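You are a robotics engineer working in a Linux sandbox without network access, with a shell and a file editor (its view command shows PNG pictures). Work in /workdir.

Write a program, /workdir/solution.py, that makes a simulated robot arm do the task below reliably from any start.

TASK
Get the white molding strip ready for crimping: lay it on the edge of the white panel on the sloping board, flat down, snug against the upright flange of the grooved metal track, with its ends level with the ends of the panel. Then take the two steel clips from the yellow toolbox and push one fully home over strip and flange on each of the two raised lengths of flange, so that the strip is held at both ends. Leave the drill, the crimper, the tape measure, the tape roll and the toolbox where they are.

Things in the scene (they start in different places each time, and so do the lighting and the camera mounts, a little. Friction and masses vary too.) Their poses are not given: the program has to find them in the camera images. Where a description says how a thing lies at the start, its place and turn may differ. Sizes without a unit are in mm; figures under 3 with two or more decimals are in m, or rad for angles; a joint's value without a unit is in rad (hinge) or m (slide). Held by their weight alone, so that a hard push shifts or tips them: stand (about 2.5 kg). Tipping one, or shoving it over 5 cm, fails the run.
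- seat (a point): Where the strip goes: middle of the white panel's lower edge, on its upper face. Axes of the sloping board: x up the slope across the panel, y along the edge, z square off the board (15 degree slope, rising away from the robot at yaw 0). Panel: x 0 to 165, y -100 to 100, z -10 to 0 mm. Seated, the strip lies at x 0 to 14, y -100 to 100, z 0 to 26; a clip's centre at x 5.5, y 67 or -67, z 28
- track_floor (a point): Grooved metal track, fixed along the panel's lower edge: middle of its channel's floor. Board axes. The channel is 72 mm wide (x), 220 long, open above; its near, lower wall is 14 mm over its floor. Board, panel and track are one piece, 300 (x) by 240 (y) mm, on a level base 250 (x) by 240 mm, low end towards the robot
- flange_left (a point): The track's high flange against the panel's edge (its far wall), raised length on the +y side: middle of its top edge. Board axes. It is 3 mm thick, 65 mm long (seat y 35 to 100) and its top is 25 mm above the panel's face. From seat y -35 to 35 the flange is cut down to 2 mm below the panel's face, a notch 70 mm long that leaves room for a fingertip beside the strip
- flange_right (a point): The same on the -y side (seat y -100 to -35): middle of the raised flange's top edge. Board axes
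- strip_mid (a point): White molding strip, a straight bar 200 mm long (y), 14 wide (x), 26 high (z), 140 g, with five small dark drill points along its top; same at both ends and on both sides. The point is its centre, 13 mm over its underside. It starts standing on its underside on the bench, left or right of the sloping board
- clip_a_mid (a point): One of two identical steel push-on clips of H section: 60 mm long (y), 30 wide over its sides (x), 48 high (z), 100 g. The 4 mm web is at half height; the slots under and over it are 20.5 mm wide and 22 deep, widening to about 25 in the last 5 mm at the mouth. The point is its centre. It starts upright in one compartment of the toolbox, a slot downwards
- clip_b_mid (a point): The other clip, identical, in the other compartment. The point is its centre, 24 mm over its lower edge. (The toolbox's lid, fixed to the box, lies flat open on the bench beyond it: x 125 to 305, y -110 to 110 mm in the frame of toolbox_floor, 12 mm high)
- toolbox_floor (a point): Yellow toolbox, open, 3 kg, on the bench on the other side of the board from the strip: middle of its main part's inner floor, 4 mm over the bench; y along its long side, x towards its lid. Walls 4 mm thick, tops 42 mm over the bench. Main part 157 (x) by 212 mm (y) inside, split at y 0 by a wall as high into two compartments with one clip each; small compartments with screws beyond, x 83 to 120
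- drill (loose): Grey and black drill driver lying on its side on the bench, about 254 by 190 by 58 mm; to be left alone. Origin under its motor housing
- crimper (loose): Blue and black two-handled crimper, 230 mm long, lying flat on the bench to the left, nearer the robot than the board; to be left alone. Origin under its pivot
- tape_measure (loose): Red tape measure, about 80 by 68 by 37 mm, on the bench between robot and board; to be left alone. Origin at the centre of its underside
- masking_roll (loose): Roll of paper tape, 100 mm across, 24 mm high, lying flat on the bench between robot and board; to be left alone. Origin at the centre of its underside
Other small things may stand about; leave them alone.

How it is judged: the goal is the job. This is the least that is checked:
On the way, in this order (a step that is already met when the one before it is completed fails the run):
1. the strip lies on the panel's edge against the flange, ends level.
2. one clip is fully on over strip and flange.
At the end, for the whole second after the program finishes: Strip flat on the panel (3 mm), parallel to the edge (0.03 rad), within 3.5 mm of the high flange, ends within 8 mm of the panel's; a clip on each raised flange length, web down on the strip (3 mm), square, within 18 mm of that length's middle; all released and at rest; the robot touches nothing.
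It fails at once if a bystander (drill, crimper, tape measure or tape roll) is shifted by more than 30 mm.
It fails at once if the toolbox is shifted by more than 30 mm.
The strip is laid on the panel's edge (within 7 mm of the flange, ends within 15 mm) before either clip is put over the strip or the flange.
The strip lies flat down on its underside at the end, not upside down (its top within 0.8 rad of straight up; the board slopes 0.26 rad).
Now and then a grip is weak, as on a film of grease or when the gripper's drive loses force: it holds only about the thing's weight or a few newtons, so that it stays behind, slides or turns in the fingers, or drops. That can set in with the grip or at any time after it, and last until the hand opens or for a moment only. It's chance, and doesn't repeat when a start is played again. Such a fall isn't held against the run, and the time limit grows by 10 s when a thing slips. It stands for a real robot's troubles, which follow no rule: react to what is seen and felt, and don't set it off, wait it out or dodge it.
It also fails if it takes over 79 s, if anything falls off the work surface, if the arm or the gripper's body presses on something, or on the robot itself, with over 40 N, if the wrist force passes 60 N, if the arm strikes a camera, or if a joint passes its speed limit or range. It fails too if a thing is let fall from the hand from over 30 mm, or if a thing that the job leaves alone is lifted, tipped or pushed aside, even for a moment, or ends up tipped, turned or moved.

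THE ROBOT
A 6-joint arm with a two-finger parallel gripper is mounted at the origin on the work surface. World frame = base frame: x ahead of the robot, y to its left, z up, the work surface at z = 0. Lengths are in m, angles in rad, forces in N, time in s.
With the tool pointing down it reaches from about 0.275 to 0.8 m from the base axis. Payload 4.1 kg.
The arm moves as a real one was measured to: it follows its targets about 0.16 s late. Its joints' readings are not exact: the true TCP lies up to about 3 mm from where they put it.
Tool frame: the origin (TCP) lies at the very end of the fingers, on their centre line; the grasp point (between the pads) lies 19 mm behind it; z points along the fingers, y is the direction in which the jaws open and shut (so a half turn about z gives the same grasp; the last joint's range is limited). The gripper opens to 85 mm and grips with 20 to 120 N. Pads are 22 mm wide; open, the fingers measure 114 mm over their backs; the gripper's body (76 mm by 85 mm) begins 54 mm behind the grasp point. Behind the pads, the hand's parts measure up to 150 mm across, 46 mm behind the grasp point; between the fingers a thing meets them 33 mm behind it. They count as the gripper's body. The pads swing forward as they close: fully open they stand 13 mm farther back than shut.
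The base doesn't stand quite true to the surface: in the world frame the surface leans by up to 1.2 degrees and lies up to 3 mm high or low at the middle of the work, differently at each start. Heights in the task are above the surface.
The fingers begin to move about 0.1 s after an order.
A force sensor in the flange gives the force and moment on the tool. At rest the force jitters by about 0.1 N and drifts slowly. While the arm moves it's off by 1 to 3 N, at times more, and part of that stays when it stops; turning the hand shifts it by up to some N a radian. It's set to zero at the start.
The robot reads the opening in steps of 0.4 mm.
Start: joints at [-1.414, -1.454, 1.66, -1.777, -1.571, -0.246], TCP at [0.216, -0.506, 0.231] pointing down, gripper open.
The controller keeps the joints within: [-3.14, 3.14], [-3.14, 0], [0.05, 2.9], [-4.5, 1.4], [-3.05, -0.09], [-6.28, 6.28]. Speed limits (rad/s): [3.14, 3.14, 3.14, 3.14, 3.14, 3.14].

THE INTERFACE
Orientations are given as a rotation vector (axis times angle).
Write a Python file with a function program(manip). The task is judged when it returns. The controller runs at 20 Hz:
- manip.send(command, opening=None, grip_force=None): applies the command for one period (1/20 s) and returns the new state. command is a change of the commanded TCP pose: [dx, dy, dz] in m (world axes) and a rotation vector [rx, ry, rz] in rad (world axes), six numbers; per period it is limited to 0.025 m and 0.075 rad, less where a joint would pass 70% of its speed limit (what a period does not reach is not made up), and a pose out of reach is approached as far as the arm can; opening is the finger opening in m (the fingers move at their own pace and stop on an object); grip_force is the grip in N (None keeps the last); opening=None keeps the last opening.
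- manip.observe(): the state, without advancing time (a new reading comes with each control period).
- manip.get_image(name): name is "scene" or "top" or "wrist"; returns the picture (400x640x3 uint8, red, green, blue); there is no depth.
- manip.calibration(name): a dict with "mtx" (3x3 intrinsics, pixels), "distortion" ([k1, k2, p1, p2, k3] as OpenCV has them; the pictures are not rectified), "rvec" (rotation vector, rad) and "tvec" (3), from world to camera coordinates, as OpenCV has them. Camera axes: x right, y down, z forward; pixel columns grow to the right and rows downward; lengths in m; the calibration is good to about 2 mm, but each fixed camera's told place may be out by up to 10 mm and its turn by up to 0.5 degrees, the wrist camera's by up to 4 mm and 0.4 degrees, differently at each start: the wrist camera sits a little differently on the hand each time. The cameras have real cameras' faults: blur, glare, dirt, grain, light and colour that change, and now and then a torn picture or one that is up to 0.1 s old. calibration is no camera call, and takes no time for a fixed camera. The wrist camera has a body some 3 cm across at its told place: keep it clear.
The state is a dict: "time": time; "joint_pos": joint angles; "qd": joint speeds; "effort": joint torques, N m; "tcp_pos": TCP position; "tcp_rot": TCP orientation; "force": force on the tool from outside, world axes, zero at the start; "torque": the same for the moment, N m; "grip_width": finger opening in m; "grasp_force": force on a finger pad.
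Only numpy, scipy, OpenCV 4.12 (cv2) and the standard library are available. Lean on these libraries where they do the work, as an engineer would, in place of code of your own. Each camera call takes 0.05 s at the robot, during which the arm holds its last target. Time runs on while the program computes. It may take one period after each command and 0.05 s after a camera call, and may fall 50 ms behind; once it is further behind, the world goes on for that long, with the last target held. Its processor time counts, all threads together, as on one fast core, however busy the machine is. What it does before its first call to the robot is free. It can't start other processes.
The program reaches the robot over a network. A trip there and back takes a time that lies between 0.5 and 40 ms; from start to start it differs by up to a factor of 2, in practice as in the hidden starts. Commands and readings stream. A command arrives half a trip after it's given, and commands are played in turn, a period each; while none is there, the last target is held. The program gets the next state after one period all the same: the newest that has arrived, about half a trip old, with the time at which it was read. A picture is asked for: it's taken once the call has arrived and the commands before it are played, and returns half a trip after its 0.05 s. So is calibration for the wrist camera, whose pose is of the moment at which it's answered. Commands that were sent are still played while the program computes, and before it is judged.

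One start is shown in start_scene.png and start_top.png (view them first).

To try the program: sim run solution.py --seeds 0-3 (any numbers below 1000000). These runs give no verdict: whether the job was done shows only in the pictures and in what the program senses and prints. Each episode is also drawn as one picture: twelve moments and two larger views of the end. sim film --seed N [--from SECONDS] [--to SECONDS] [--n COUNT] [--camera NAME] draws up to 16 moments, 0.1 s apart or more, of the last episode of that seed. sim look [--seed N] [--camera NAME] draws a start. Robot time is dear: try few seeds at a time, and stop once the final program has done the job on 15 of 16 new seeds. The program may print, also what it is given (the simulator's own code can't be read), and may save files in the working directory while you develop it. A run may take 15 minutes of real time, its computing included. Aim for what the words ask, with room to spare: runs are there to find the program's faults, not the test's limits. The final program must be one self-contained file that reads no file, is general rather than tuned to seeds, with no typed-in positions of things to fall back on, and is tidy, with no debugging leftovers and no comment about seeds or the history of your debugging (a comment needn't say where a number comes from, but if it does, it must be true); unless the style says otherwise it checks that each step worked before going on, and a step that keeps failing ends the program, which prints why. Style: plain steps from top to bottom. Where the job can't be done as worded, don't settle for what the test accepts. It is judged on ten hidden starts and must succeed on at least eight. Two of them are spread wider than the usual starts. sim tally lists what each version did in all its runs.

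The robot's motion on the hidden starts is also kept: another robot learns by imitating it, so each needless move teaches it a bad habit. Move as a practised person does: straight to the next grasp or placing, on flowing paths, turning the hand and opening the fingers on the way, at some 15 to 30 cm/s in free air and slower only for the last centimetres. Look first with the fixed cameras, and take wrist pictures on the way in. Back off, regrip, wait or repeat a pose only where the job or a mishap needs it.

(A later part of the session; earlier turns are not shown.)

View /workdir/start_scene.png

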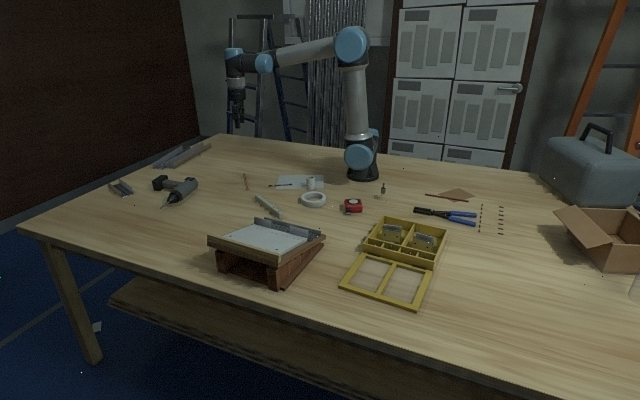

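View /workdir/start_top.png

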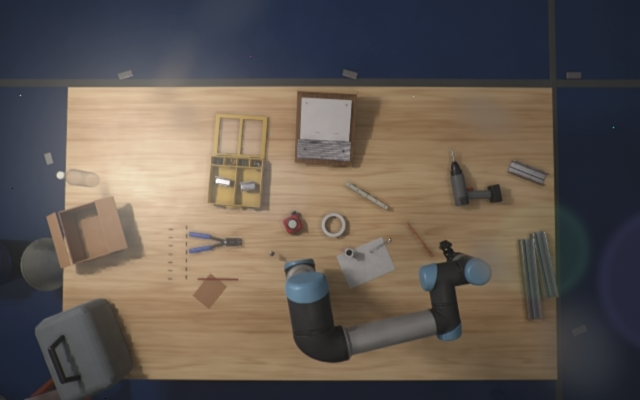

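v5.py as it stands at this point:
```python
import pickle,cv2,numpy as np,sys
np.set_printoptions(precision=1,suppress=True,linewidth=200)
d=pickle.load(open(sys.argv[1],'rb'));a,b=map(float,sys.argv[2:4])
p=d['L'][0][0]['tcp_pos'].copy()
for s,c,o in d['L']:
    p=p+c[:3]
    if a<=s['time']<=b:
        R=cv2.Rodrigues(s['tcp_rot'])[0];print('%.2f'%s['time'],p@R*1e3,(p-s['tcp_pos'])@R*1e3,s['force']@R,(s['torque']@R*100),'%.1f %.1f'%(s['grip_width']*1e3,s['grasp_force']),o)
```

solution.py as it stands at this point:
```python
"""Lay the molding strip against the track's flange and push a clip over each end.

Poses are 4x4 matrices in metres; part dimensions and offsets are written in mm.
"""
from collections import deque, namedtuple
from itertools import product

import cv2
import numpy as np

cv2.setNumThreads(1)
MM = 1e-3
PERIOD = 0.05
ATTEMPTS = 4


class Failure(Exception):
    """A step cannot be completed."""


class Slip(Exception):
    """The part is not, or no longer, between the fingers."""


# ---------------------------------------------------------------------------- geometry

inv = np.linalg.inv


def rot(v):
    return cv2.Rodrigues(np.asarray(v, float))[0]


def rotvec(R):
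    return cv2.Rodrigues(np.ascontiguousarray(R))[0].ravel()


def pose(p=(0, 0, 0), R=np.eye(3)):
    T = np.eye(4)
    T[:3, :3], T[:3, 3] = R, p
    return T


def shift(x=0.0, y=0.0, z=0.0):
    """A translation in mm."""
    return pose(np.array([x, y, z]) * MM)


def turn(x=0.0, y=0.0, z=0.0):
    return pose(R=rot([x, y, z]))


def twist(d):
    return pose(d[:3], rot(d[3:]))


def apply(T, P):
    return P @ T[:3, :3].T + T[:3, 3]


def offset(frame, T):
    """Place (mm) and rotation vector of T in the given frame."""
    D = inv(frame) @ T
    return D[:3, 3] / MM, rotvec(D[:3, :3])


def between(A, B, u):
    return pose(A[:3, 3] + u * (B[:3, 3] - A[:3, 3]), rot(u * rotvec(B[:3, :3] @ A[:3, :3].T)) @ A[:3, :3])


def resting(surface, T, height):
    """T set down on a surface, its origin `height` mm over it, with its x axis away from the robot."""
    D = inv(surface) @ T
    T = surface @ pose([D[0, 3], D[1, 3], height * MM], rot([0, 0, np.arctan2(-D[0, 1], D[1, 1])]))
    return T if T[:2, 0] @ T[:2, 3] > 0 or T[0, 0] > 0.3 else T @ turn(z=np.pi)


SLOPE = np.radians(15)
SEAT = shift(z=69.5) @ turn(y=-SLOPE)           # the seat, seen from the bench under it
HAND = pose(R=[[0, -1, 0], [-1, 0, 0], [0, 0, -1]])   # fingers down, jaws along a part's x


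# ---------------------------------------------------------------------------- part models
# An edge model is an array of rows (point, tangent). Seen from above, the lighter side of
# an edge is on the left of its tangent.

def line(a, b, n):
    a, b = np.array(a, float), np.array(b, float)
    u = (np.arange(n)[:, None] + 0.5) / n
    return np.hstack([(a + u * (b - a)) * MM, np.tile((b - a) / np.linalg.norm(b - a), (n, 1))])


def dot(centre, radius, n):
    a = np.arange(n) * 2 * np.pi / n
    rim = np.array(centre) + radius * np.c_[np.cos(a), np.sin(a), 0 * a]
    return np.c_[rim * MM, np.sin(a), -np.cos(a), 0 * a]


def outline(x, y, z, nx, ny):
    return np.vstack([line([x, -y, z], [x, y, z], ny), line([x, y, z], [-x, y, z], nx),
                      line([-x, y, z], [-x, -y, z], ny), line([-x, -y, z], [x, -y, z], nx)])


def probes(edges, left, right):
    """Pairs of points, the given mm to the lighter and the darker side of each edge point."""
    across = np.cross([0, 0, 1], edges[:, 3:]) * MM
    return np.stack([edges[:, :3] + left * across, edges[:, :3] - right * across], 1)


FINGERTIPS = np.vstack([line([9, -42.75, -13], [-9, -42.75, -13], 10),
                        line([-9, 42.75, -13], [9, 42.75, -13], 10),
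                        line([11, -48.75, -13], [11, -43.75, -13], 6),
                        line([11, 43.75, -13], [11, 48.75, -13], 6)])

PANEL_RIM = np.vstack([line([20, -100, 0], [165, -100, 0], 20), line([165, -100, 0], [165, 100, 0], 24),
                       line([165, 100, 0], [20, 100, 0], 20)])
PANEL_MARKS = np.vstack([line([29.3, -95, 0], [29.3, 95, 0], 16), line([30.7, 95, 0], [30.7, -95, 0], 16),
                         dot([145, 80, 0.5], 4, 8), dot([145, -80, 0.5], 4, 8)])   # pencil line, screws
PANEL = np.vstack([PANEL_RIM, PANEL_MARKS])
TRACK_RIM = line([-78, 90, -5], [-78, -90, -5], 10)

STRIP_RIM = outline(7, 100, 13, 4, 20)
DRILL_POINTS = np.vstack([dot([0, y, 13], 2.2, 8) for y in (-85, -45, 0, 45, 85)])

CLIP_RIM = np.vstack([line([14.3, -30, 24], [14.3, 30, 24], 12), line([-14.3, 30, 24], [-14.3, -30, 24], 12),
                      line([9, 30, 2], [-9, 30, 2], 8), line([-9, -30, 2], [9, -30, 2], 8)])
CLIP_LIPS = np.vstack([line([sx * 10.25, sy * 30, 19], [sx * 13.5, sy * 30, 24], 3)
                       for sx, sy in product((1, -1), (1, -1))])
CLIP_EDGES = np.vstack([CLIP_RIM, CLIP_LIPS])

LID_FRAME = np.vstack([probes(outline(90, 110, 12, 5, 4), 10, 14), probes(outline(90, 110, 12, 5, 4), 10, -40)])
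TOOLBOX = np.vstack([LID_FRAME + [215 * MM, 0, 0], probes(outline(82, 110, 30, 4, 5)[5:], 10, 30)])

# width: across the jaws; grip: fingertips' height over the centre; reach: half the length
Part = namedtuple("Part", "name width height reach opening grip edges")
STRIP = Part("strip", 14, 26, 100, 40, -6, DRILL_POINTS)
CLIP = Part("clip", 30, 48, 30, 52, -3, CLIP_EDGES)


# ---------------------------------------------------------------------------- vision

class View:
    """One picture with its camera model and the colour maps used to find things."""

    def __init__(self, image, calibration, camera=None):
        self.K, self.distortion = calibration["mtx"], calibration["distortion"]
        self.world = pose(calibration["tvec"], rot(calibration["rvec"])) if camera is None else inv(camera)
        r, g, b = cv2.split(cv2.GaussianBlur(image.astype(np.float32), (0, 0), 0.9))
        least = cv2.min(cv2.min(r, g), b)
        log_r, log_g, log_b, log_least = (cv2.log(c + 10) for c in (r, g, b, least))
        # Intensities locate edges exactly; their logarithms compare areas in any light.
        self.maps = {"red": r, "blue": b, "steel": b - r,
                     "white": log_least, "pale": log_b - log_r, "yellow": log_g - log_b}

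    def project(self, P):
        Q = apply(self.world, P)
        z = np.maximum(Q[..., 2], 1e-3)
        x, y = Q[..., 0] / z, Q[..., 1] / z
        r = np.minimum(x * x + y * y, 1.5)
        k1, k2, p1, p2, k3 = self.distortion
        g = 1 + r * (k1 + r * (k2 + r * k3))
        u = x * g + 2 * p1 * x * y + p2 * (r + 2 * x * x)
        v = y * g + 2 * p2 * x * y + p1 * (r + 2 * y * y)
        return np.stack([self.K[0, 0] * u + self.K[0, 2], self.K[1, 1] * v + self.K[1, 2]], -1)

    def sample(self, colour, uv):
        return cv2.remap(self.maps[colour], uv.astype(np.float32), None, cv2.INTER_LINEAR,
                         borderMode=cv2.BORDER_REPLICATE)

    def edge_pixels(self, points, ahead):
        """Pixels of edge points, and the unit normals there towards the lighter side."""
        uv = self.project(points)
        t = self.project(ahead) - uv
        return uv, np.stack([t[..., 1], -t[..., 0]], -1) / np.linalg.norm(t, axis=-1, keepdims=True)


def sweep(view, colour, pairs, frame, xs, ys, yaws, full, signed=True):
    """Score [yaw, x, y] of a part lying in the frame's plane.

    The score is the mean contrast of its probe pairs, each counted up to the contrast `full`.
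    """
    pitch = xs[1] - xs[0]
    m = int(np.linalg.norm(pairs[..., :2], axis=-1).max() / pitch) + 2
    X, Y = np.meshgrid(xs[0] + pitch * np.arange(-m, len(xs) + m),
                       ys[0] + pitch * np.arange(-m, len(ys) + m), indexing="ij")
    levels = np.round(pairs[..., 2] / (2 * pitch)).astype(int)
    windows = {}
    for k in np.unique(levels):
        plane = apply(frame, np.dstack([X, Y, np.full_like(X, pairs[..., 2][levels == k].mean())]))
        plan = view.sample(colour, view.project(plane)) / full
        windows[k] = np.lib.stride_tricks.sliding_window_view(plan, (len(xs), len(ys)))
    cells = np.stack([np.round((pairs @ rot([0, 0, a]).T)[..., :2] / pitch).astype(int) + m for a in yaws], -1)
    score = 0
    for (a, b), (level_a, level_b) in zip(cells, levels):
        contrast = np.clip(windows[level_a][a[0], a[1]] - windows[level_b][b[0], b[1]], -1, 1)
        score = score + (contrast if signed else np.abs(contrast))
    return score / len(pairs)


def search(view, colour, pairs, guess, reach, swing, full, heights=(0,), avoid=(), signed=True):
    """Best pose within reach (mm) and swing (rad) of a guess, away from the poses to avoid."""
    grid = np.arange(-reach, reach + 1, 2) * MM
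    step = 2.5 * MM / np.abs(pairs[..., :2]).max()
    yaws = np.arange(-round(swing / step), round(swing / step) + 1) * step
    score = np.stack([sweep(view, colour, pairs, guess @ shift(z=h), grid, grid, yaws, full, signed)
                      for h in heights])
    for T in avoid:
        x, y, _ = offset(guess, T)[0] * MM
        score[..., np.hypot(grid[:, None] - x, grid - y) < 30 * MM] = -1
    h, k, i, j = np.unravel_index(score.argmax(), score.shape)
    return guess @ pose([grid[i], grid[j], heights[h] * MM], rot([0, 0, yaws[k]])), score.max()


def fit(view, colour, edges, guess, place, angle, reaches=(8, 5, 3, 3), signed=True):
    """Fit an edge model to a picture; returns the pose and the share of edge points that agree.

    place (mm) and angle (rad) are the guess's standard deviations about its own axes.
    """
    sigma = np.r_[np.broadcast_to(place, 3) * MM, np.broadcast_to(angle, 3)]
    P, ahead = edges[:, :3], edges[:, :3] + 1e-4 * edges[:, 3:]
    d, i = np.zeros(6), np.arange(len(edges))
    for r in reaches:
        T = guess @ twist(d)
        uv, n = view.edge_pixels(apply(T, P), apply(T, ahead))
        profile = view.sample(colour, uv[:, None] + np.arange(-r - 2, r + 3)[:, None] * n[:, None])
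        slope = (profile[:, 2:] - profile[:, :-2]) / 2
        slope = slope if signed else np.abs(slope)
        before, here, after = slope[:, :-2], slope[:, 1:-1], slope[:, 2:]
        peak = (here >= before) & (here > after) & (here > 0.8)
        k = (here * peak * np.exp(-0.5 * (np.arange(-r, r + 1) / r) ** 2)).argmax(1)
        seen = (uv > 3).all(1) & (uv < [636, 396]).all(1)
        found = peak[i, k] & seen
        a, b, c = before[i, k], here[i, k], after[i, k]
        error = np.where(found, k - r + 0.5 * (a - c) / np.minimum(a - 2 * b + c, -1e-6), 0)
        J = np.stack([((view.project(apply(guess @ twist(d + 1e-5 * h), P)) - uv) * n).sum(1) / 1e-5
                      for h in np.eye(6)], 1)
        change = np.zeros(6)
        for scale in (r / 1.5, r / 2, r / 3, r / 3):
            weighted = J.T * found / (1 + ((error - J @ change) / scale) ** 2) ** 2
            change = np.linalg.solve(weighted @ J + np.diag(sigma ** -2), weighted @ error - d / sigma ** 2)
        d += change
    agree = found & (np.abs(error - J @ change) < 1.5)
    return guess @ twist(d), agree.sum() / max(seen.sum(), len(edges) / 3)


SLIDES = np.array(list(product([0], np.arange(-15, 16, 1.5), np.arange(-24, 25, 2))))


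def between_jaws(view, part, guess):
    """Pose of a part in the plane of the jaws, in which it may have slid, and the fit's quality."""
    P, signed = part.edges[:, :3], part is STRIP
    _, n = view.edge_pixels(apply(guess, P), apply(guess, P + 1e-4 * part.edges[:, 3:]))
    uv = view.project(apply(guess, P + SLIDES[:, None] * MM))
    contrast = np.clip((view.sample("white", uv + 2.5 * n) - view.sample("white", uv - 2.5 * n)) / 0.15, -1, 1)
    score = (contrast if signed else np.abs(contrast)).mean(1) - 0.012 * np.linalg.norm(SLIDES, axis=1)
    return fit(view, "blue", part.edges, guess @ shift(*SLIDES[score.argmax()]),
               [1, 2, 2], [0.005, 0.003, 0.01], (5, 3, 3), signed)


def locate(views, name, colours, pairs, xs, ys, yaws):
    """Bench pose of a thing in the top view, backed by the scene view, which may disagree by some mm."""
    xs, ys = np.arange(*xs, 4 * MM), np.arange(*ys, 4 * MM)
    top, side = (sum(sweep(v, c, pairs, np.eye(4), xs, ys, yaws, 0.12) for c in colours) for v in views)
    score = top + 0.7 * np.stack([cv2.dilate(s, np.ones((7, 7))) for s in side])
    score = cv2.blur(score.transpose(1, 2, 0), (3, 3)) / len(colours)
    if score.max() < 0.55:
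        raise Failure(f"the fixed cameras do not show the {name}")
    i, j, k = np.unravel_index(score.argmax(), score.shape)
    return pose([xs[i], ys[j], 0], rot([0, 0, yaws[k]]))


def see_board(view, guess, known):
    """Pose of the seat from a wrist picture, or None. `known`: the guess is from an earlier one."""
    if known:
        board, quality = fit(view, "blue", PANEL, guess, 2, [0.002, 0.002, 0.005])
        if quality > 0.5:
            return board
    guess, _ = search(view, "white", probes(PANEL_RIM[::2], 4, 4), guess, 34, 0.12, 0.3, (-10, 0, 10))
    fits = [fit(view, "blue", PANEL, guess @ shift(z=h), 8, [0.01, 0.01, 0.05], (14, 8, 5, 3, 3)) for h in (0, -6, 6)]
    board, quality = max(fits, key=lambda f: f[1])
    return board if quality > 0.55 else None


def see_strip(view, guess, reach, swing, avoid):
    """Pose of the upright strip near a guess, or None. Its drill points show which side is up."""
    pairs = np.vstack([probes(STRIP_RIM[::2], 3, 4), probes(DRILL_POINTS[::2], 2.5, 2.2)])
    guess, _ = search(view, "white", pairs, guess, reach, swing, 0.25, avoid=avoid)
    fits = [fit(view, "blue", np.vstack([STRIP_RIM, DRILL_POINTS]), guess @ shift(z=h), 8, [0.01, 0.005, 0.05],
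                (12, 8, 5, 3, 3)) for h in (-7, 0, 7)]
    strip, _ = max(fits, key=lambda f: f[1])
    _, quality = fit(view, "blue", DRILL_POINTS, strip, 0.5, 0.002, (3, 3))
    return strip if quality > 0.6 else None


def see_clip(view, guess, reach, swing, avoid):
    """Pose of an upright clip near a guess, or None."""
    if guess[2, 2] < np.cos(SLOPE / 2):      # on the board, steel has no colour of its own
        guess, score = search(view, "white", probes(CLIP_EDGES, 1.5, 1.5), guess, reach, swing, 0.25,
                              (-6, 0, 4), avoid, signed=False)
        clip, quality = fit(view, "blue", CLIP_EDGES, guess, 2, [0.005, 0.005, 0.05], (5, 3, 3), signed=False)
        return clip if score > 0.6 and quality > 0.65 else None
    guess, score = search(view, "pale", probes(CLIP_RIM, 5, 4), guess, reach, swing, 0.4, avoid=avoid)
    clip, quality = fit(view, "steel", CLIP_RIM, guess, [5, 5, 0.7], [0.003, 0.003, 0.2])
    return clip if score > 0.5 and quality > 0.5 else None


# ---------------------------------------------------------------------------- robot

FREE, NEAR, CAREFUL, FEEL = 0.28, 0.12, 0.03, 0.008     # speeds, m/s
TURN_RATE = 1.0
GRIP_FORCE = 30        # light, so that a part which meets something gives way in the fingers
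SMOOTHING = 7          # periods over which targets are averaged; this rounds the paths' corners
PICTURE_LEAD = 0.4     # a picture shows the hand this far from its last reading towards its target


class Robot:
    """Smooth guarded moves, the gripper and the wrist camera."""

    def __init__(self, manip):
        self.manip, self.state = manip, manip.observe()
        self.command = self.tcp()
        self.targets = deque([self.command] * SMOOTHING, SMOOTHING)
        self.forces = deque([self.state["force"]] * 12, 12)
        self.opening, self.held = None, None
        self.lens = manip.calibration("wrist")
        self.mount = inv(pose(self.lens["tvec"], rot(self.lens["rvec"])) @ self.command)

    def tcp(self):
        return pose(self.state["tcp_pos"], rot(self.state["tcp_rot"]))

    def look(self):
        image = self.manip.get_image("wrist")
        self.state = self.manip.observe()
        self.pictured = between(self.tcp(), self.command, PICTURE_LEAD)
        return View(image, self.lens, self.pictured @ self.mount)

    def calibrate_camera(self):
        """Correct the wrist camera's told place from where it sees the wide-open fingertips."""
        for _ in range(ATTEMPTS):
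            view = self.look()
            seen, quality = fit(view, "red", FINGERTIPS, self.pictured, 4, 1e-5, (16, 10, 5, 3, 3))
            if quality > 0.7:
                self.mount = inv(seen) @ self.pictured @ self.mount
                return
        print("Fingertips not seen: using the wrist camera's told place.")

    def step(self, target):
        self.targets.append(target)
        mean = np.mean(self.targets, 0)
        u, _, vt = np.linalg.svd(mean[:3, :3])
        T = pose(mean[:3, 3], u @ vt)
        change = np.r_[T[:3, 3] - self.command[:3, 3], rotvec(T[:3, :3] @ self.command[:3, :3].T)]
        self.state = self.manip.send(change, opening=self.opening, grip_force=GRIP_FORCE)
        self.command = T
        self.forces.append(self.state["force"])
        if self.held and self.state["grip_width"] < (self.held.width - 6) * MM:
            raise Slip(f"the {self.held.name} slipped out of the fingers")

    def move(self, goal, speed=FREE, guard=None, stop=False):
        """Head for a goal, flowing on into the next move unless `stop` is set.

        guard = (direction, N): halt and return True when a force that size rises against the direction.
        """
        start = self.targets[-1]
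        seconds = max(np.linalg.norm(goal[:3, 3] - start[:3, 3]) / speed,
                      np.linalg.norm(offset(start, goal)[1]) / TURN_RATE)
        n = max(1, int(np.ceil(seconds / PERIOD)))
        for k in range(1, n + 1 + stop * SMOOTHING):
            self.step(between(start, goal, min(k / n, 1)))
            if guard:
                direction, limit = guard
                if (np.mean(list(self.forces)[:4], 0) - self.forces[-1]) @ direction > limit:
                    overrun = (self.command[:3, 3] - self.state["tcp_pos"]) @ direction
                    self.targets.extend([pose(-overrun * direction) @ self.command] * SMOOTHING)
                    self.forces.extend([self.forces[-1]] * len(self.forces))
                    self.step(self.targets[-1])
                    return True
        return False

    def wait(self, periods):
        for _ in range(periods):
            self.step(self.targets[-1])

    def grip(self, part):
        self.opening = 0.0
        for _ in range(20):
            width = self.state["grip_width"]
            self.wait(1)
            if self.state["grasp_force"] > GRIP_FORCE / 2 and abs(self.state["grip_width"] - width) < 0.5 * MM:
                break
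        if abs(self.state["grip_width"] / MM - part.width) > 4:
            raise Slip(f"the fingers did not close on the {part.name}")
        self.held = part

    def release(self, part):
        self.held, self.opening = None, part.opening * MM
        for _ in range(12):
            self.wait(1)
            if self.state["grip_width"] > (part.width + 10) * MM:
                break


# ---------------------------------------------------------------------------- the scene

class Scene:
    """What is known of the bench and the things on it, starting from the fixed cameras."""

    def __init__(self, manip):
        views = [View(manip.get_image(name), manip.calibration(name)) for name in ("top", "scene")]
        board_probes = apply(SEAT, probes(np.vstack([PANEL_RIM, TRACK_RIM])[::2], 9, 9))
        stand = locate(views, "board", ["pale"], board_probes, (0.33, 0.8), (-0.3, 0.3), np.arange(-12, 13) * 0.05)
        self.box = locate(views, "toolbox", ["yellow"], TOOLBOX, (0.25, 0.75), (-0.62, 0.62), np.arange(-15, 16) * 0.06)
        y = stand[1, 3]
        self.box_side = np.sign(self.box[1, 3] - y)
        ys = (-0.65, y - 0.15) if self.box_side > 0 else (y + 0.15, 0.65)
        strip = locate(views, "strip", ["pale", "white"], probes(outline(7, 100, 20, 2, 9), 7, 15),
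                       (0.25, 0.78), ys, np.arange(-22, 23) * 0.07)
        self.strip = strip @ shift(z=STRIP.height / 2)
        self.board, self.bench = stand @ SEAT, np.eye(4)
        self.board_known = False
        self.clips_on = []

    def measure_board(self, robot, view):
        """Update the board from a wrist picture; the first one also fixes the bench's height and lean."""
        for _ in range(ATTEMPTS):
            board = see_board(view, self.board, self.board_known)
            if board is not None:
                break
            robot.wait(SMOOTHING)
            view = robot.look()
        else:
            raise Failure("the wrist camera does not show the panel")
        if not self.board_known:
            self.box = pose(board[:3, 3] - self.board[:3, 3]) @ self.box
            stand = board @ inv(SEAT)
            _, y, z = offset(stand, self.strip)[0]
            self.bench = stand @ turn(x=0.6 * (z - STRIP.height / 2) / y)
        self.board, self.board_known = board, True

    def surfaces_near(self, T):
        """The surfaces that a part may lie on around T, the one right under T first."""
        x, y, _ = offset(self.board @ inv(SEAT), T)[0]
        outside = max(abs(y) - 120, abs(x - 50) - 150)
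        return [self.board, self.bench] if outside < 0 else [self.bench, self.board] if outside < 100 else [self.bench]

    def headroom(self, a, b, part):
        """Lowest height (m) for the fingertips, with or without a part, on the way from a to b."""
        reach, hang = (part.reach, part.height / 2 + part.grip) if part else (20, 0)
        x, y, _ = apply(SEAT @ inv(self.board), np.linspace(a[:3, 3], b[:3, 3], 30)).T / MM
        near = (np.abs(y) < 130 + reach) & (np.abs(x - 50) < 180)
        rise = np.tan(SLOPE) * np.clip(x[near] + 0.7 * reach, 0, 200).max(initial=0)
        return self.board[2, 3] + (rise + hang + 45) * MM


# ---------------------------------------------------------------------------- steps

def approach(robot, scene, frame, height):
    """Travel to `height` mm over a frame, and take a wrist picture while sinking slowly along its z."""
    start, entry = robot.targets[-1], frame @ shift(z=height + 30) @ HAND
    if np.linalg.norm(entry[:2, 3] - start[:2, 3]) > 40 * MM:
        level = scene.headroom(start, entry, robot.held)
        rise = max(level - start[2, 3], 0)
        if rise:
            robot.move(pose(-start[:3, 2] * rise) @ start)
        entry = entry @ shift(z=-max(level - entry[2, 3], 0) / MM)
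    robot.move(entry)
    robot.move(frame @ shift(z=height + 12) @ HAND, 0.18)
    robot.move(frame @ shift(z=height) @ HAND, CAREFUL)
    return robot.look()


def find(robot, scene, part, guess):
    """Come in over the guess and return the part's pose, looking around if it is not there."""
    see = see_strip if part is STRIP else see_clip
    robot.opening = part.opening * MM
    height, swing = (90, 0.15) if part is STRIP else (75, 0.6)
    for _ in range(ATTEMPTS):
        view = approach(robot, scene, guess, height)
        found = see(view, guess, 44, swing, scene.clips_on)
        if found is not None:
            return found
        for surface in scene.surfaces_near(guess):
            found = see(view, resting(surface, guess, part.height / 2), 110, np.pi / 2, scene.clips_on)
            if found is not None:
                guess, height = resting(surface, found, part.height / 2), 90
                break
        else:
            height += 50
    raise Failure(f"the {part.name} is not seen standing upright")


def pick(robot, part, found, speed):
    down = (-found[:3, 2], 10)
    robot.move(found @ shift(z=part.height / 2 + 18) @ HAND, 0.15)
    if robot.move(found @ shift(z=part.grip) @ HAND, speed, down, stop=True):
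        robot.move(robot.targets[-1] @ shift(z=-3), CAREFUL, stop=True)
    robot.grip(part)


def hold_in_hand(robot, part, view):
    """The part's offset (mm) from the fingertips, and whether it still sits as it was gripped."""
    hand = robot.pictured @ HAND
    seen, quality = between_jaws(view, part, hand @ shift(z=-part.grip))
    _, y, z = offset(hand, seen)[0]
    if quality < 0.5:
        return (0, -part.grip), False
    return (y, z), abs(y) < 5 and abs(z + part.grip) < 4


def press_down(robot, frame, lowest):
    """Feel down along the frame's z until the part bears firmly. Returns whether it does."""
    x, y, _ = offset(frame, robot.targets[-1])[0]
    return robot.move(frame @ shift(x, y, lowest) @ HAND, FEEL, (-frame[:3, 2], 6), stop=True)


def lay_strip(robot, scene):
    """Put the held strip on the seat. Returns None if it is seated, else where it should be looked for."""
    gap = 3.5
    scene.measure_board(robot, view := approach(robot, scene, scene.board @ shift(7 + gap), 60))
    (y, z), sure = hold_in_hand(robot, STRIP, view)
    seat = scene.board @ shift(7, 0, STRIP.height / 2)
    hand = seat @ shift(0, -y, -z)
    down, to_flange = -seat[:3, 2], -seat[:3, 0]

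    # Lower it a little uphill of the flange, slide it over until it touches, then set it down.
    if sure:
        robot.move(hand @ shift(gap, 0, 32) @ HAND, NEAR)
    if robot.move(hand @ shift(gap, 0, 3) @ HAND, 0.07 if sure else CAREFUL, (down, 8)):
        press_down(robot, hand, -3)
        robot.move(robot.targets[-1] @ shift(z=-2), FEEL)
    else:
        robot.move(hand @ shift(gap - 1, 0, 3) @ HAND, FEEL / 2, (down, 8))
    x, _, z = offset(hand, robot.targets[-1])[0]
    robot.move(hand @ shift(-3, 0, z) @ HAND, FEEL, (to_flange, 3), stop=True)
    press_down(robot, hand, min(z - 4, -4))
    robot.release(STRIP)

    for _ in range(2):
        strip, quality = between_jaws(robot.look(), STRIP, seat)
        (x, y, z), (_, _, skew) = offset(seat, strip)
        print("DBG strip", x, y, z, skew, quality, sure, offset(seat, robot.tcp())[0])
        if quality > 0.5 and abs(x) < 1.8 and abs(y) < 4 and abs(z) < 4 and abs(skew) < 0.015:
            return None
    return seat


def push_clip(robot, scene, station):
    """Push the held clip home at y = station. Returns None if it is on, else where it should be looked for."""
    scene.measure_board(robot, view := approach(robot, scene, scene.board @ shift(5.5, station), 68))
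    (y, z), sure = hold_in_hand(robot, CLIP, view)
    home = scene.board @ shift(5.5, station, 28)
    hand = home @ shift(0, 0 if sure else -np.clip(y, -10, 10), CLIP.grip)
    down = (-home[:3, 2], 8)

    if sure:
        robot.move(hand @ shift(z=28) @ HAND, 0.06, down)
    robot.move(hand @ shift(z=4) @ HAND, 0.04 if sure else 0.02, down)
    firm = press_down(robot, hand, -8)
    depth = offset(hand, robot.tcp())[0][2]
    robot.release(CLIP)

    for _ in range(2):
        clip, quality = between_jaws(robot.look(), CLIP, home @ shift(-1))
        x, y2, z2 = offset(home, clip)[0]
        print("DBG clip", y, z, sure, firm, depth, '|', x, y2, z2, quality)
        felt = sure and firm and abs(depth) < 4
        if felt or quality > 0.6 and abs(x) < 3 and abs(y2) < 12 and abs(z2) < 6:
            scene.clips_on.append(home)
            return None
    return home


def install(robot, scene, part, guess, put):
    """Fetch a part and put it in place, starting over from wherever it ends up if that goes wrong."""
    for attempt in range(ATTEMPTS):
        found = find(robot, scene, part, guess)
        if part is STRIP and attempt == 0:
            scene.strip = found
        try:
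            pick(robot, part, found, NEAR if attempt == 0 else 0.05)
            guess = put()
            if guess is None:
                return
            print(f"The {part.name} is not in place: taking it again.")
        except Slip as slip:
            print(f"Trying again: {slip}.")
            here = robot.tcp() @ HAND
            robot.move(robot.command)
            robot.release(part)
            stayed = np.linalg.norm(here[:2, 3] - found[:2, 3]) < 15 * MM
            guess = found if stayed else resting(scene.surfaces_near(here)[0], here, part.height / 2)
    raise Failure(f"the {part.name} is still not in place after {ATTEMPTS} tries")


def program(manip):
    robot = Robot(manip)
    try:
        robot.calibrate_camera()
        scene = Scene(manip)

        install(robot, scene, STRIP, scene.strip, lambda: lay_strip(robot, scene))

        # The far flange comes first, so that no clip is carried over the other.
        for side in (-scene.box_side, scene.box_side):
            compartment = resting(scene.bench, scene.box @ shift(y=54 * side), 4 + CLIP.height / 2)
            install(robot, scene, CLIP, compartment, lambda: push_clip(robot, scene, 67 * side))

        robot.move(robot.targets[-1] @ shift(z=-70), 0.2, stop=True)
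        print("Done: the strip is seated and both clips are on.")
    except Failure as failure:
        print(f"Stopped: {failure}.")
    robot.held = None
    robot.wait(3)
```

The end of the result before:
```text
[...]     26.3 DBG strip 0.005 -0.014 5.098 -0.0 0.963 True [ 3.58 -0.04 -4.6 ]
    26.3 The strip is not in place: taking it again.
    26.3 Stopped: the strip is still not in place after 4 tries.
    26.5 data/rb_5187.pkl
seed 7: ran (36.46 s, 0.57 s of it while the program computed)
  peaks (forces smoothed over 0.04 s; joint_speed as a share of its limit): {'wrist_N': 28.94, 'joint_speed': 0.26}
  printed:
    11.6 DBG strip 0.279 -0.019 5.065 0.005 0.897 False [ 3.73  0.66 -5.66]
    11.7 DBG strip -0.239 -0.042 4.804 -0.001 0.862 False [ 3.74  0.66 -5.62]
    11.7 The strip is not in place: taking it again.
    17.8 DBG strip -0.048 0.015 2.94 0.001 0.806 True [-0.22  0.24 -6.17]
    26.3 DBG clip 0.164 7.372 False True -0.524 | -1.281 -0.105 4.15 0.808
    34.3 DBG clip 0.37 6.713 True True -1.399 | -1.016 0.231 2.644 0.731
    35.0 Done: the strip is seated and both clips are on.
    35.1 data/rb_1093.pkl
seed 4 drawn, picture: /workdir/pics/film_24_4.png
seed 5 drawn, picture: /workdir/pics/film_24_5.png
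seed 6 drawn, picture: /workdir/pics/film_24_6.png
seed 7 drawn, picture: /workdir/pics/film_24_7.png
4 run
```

```bash
cd /workdir; cat > v6.py <<'E'
from solution import *
import pickle,sys
np.set_printoptions(precision=3,suppress=True,linewidth=200)
d=pickle.load(open(sys.argv[1],'rb'));cal=d['C']['wrist']
ims={}
for name,i,W,a,k,r in d['calls']:
    if name in('fit','search'):
        if i==0: print('mount',offset(a[2],r[0])[0],r[1])
        continue
    T=r[0] if name=='between_jaws' else r
    s=d['I'][i][2];H=pose(s['tcp_pos'],rot(s['tcp_rot']))@HAND
    print(i,'%.2f'%s['time'],name,None if T is None else (T[:3,3]*1e3,rotvec(T[:3,:3]),offset(H,T)[0].round(1)),r[1] if name=='between_jaws' else '')
    v=View(d['I'][i][1],cal,inv(W))
    if i not in ims:
        im=d['I'][i][1];ims[i]=np.clip(im*min(3,230/np.percentile(im,99)),0,255).astype('u1');cv2.putText(ims[i],'%d t=%.1f'%(i,s['time']),(75,20),0,.6,(255,0,0),2)
    if T is None: continue
    E={'see_board':PANEL,'see_strip':np.vstack([STRIP_RIM,DRILL_POINTS]),'see_clip':CLIP_EDGES}.get(name)
    if E is None: E=np.vstack([STRIP_RIM,DRILL_POINTS]) if a[0]=='strip' else CLIP_EDGES
    for u in v.project(apply(T,E[:,:3])): cv2.circle(ims[i],tuple(u.round().astype(int)),1,(255,0,0) if name!='between_jaws' else (0,255,0),-1)
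o=list(ims.values())[:int(sys.argv[3]) if len(sys.argv)>3 else 12]
while len(o)%3:o.append(0*o[0])
cv2.imwrite(sys.argv[2],np.vstack([np.hstack(o[i:i+3]) for i in range(0,len(o),3)])[...,::-1])
E
python3 v6.py data/rb_5187.pkl a.png 6; python3 v6.py data/rb_8813.pkl b.png;  python3 v5.py data/rb_5187.pkl 6.8 8.9
```

View /workdir/a.png

View /workdir/b.png

```text
mount [-1.317  0.398 -3.092] 1.0
3 3.33 see_strip (array([ 616.768, -236.824,    9.349]), array([ 0.002, -0.   , -0.277]), array([   1.4,    5.9, -100.7])) 
4 6.90 see_board (array([657.361,  18.599,  62.332]), array([-0.002, -0.264, -0.033]), array([ -8.6,  -0.5, -76. ])) 
4 6.90 between_jaws (array([644.209,  19.704, 146.205]), array([-0.007, -0.261, -0.048]), array([ 0.2, -0.1,  8.4])) 1.0
5 8.87 between_jaws (array([660.416,  19.637,  79.216]), array([-0.002, -0.264, -0.036]), array([-4. ,  0.8,  6.7])) 0.3103448275862069
6 8.93 between_jaws (array([659.893,  18.447,  82.524]), array([-0.004, -0.264, -0.032]), array([-3.6, -0.4,  9.9])) 0.9629629629629629
7 10.05 see_strip (array([661.131,  18.433,  79.466]), array([-0.002, -0.265, -0.035]), array([  1.1,  -0. , -94.3])) 
8 12.87 see_board (array([657.899,  17.528,  63.334]), array([-0.002, -0.264, -0.033]), array([ -9.5,  -1.1, -65.9])) 
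8 12.87 between_jaws (array([647.963,  18.749, 137.364]), array([-0.003, -0.264, -0.033]), array([ 0.2, -0. ,  8.2])) 0.896551724137931
9 14.68 between_jaws (array([661.656,  17.443,  82.38 ]), array([-0.004, -0.264, -0.03 ]), array([-1.9,  0.1,  9.1])) 0.7931034482758621
10 14.75 between_jaws (array([659.942,  17.202,  83.238]), array([-0.002, -0.264, -0.036]), array([-3.3, -0.2, 10.3])) 1.0
11 15.82 see_strip (array([661.016,  17.372,  79.529]), array([-0.001, -0.265, -0.034]), array([  0.2,  -0. , -95. ])) 
12 18.68 see_board (array([657.891,  17.43 ,  63.307]), array([-0.002, -0.265, -0.033]), array([-10.3,  -0.1, -66.7])) 
12 18.68 between_jaws (array([648.365,  17.623, 138.4  ]), array([-0.003, -0.264, -0.031]), array([ 0.1, -0.1,  8.3])) 0.9629629629629629
13 20.50 between_jaws (array([661.576,  17.288,  83.124]), array([-0.002, -0.264, -0.03 ]), array([-1.8, -0. ,  9.7])) 0.8888888888888888
14 20.57 between_jaws (array([659.974,  17.169,  83.312]), array([-0.001, -0.264, -0.036]), array([-3.2, -0.2, 10.3])) 0.9259259259259259
15 21.57 see_strip (array([660.991,  17.269,  79.329]), array([-0.001, -0.265, -0.034]), array([  0.1,  -0. , -96.4])) 
16 24.39 see_board (array([657.918,  17.435,  63.209]), array([-0.001, -0.265, -0.033]), array([-10.3,  -0. , -66.8])) 
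16 24.39 between_jaws (array([648.442,  17.589, 138.412]), array([-0.002, -0.264, -0.033]), array([0.2, 0. , 8.3])) 0.8888888888888888
17 26.26 between_jaws (array([661.663,  17.299,  83.023]), array([-0.002, -0.265, -0.028]), array([-1.8,  0.1,  9.8])) 0.9259259259259259
18 26.32 between_jaws (array([659.935,  17.298,  82.51 ]), array([-0.003, -0.265, -0.033]), array([-3.6,  0. ,  9.7])) 0.9629629629629629
mount [-0.281 -0.897  2.677] 1.0
3 4.28 see_strip (array([470.916, 254.629,  10.826]), array([-0.002,  0.001, -0.639]), array([  9.2,   2.8, -99.3])) 
4 7.75 see_board None 
5 8.17 see_board (array([673.972,  96.973,  66.266]), array([-0.023, -0.26 , -0.124]), array([  0.7,  -1.2, -66.6])) 
5 8.17 between_jaws (array([652.508, 100.6  , 145.406]), array([-0.019, -0.261, -0.152]), array([ 0.2, -0.8, 15.5])) 0.78125
6 14.53 between_jaws (array([676.693,  96.874,  82.302]), array([-0.025, -0.26 , -0.125]), array([ 0. , -0.8,  9.7])) 0.75
7 16.59 see_clip (array([ 537.613, -214.978,   24.864]), array([ 0.002,  0.001, -0.011]), array([ 16.8,  -9.2, -81.8])) 
8 20.41 see_board (array([675.839,  98.009,  63.44 ]), array([-0.023, -0.259, -0.126]), array([ -4.2, -65. , -79.2])) 
8 20.41 between_jaws (array([666.683, 165.22 , 147.877]), array([-0.022, -0.26 , -0.118]), array([ 0.8, -0.1,  7.4])) 0.7307692307692307
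9 23.73 between_jaws (array([680.402, 164.994,  96.475]), array([-0.021, -0.26 , -0.127]), array([-0.7, -0.6,  8.6])) 0.8269230769230769
10 26.29 see_clip (array([ 529.165, -309.607,   24.766]), array([0.002, 0.001, 0.111]), array([ 14.1,   3.9, -81.5])) 
11 30.00 see_board (array([674.258,  97.785,  63.308]), array([-0.023, -0.259, -0.126]), array([ -6.6,  66.9, -75.8])) 
11 30.00 between_jaws (array([651.374,  33.566, 146.218]), array([-0.022, -0.259, -0.115]), array([ 0.4, -0.2,  7.6])) 0.7115384615384616
12 33.22 between_jaws (array([662.162,  32.361,  96.151]), array([-0.02 , -0.259, -0.126]), array([-0.7,  0. ,  8.4])) 0.7307692307692307
6.83 [ -53.5 -658.5   35.4] [-1.7 -0.3  6.9] [ 0.4 -1.2  1.4] [-52.   -3.8  -0.8] 13.3 32.0 0.0
6.95 [ -52.8 -658.5   38.3] [-0.4 -0.3  4.1] [ 0.5 -0.8  0.9] [-52.2  -1.1   0.7] 13.3 32.0 0.0
7.00 [ -52.7 -658.6   41.1] [-0.1 -0.4  5.5] [ 0.9 -0.3  0.5] [-55.2   1.2  -1.6] 13.3 32.0 0.0
7.05 [ -52.4 -658.7   44.6] [ 0.  -0.3  7.4] [ 0.4 -0.2  0.2] [-53.6  -2.2  -1. ] 13.3 32.0 0.0
7.10 [ -52.  -658.8   48.6] [ 0.2 -0.4  9.3] [ 0.7 -0.3  0.1] [-55.2   1.9  -1.3] 13.3 32.0 0.0
7.15 [ -51.4 -659.    53.1] [ 0.2 -0.5 11.2] [ 1.1 -0.8  0.3] [-53.2   0.4  -1. ] 13.3 32.0 0.0
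7.20 [ -50.6 -659.2   58.1] [ 0.3 -0.6 13. ] [ 1.  -0.9  0.8] [-54.1   0.8   0.3] 13.3 32.0 0.0
7.25 [ -49.5 -659.5   63.4] [ 0.4 -0.6 14.7] [ 0.5 -0.6  1. ] [-52.9  -1.6   1.2] 13.3 32.0 0.0
7.30 [ -48.2 -659.7   68.5] [ 0.4 -0.6 15.4] [ 0.3 -1.  -0.6] [-55.7  -0.    1.2] 13.3 32.0 0.0
7.35 [ -46.8 -659.9   73.2] [ 0.4 -0.6 15.4] [ 0.8 -0.4  0.1] [-54.6   1.5  -0.9] 13.3 32.0 0.0
7.40 [ -45.5 -660.1   77.5] [ 0.4 -0.5 14.9] [ 0.2 -1.3  0.3] [-51.5   1.9   1.4] 13.3 32.0 0.0
7.45 [ -44.3 -660.2   81.5] [ 0.3 -0.5 14.1] [ 0.5 -0.5  0.6] [-53.7   2.4  -1.4] 13.3 32.0 0.0
7.50 [ -43.2 -660.3   85.2] [ 0.2 -0.4 13.2] [ 1.2 -0.5  1.5] [-55.6   0.5  -1.2] 13.3 32.0 0.0
7.55 [ -42.4 -660.3   88.5] [ 0.1 -0.3 12.2] [ 1.1 -0.5  1.3] [-52.3   0.9   1.2] 13.3 32.0 0.0
7.60 [ -41.9 -660.4   91.8] [ 0.1 -0.3 11.5] [ 1.1 -0.4  1.2] [-53.5   0.4   0.5] 13.3 32.0 0.0
7.65 [ -41.4 -660.4   95.1] [ 0.1 -0.3 11.1] [ 0.5 -0.8  1.2] [-51.3   1.3   2.5] 13.3 32.0 0.0
7.70 [ -41.3 -660.4   98. ] [ 0.  -0.2 10.4] [ 0.  -1.1  0.3] [-54.   -0.7   2.9] 13.3 32.0 0.0
7.75 [ -41.2 -660.3  100.3] [ 0.  -0.1  9.4] [ 0.9 -1.1  1.2] [-51.    2.3  -0.9] 13.3 32.0 0.0
7.80 [ -41.1 -660.3  102.1] [ 0.  -0.1  8.2] [ 0.8 -0.6  0.8] [-53.4   1.1   0.2] 13.3 32.0 0.0
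7.85 [ -41.1 -660.2  103.6] [ 0.  -0.   6.8] [ 0.4 -0.7  0.6] [-54.2   0.7   0.8] 13.3 32.0 0.0
7.90 [ -41.1 -660.1  104.4] [0.  0.  5.3] [ 1.  -0.7  0.6] [-55.7   0.8  -0.5] 13.3 32.0 0.0
7.95 [ -41.  -659.9  104.8] [0.  0.1 3.8] [ 0.9 -0.8  0.7] [-55.9   0.2  -1. ] 13.3 32.0 0.0
8.00 [ -41.  -659.5  106.1] [-0.   0.9  3.1] [  0.6   5.3 -27.2] [-238.8  -19.5   -0.9] 13.3 35.9 0.0
8.05 [ -40.9 -659.1  107.6] [-0.1  1.7  3. ] [  0.3   7.3 -36.4] [-292.3  -24.9   -0. ] 13.3 37.2 0.0
8.10 [ -40.9 -658.7  108.4] [-0.1  2.3  3. ] [  0.3   8.4 -40.7] [-320.5  -29.4   -0.7] 13.3 37.8 0.0
8.15 [ -40.8 -658.3  108.9] [-0.1  2.6  2.9] [  0.2   8.8 -42.5] [-329.3  -28.8   -0.7] 13.3 38.1 0.0
8.20 [ -40.8 -657.9  109.2] [-0.1  2.9  2.9] [  0.5   6.8 -41.1] [-280.5  -27.4   -1. ] 13.3 37.9 0.0
8.25 [ -40.8 -657.5  109.6] [-0.1  3.2  2.9] [  0.2   4.  -38.6] [-201.   -23.7    0.2] 13.3 37.6 0.0
8.30 [ -40.8 -657.   110. ] [-0.2  3.6  2.9] [  0.4   0.8 -35.6] [-107.1  -22.     0.3] 13.3 37.2 0.0
8.35 [ -40.8 -656.5  110.4] [-0.2  3.9  2.9] [  0.4  -3.3 -32.3] [  2.1 -25.4   1.1] 13.3 36.6 0.0
8.40 [ -40.8 -656.1  110.9] [-0.2  4.2  3. ] [ -0.   -7.8 -28.4] [124.7 -28.1   1.1] 13.3 36.1 0.0
8.45 [ -40.8 -660.2  111.2] [-0.2 -0.2  3. ] [ -0.1  -8.2 -28.4] [139.4 -27.9   2.2] 13.3 36.0 0.0
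8.50 [ -40.8 -660.2  111.1] [-0.1 -0.2  3. ] [ -0.   -2.7 -33. ] [ -4.3 -26.4   2.2] 13.3 36.7 0.0
8.55 [ -40.8 -660.4  110. ] [-0.1  0.1  3. ] [  0.2   8.  -41.9] [-308.2  -26.2    0.5] 13.3 38.1 0.0
8.60 [ -40.8 -660.5  106.6] [-0.1  0.8 -0.1] [  0.2   6.6 -38.7] [-269.1  -19.6    0.3] 13.3 37.6 0.0
8.65 [ -40.9 -660.5  106.2] [-0.1  1.1 -0.1] [  0.2   5.2 -30.6] [-235.1  -12.2   -0.1] 13.3 36.5 0.04
8.70 [ -40.9 -660.7  105.4] [-0.1  1.1  0.1] [  0.8  -3.5 -11. ] [15.3  1.   0.3] 13.3 33.6 0.04
8.75 [ -41.  -660.9  104. ] [-0.1  0.5 -0.1] [ 0.6 -0.7 -0.7] [-46.    0.1   0.2] 16.7 0.0 0.04
8.80 [ -41.  -661.1  102.9] [-0.   0.1 -0.3] [ 0.4 -0.9 -0.5] [-42.8   1.1  -0.7] 24.3 0.0 0.04
```

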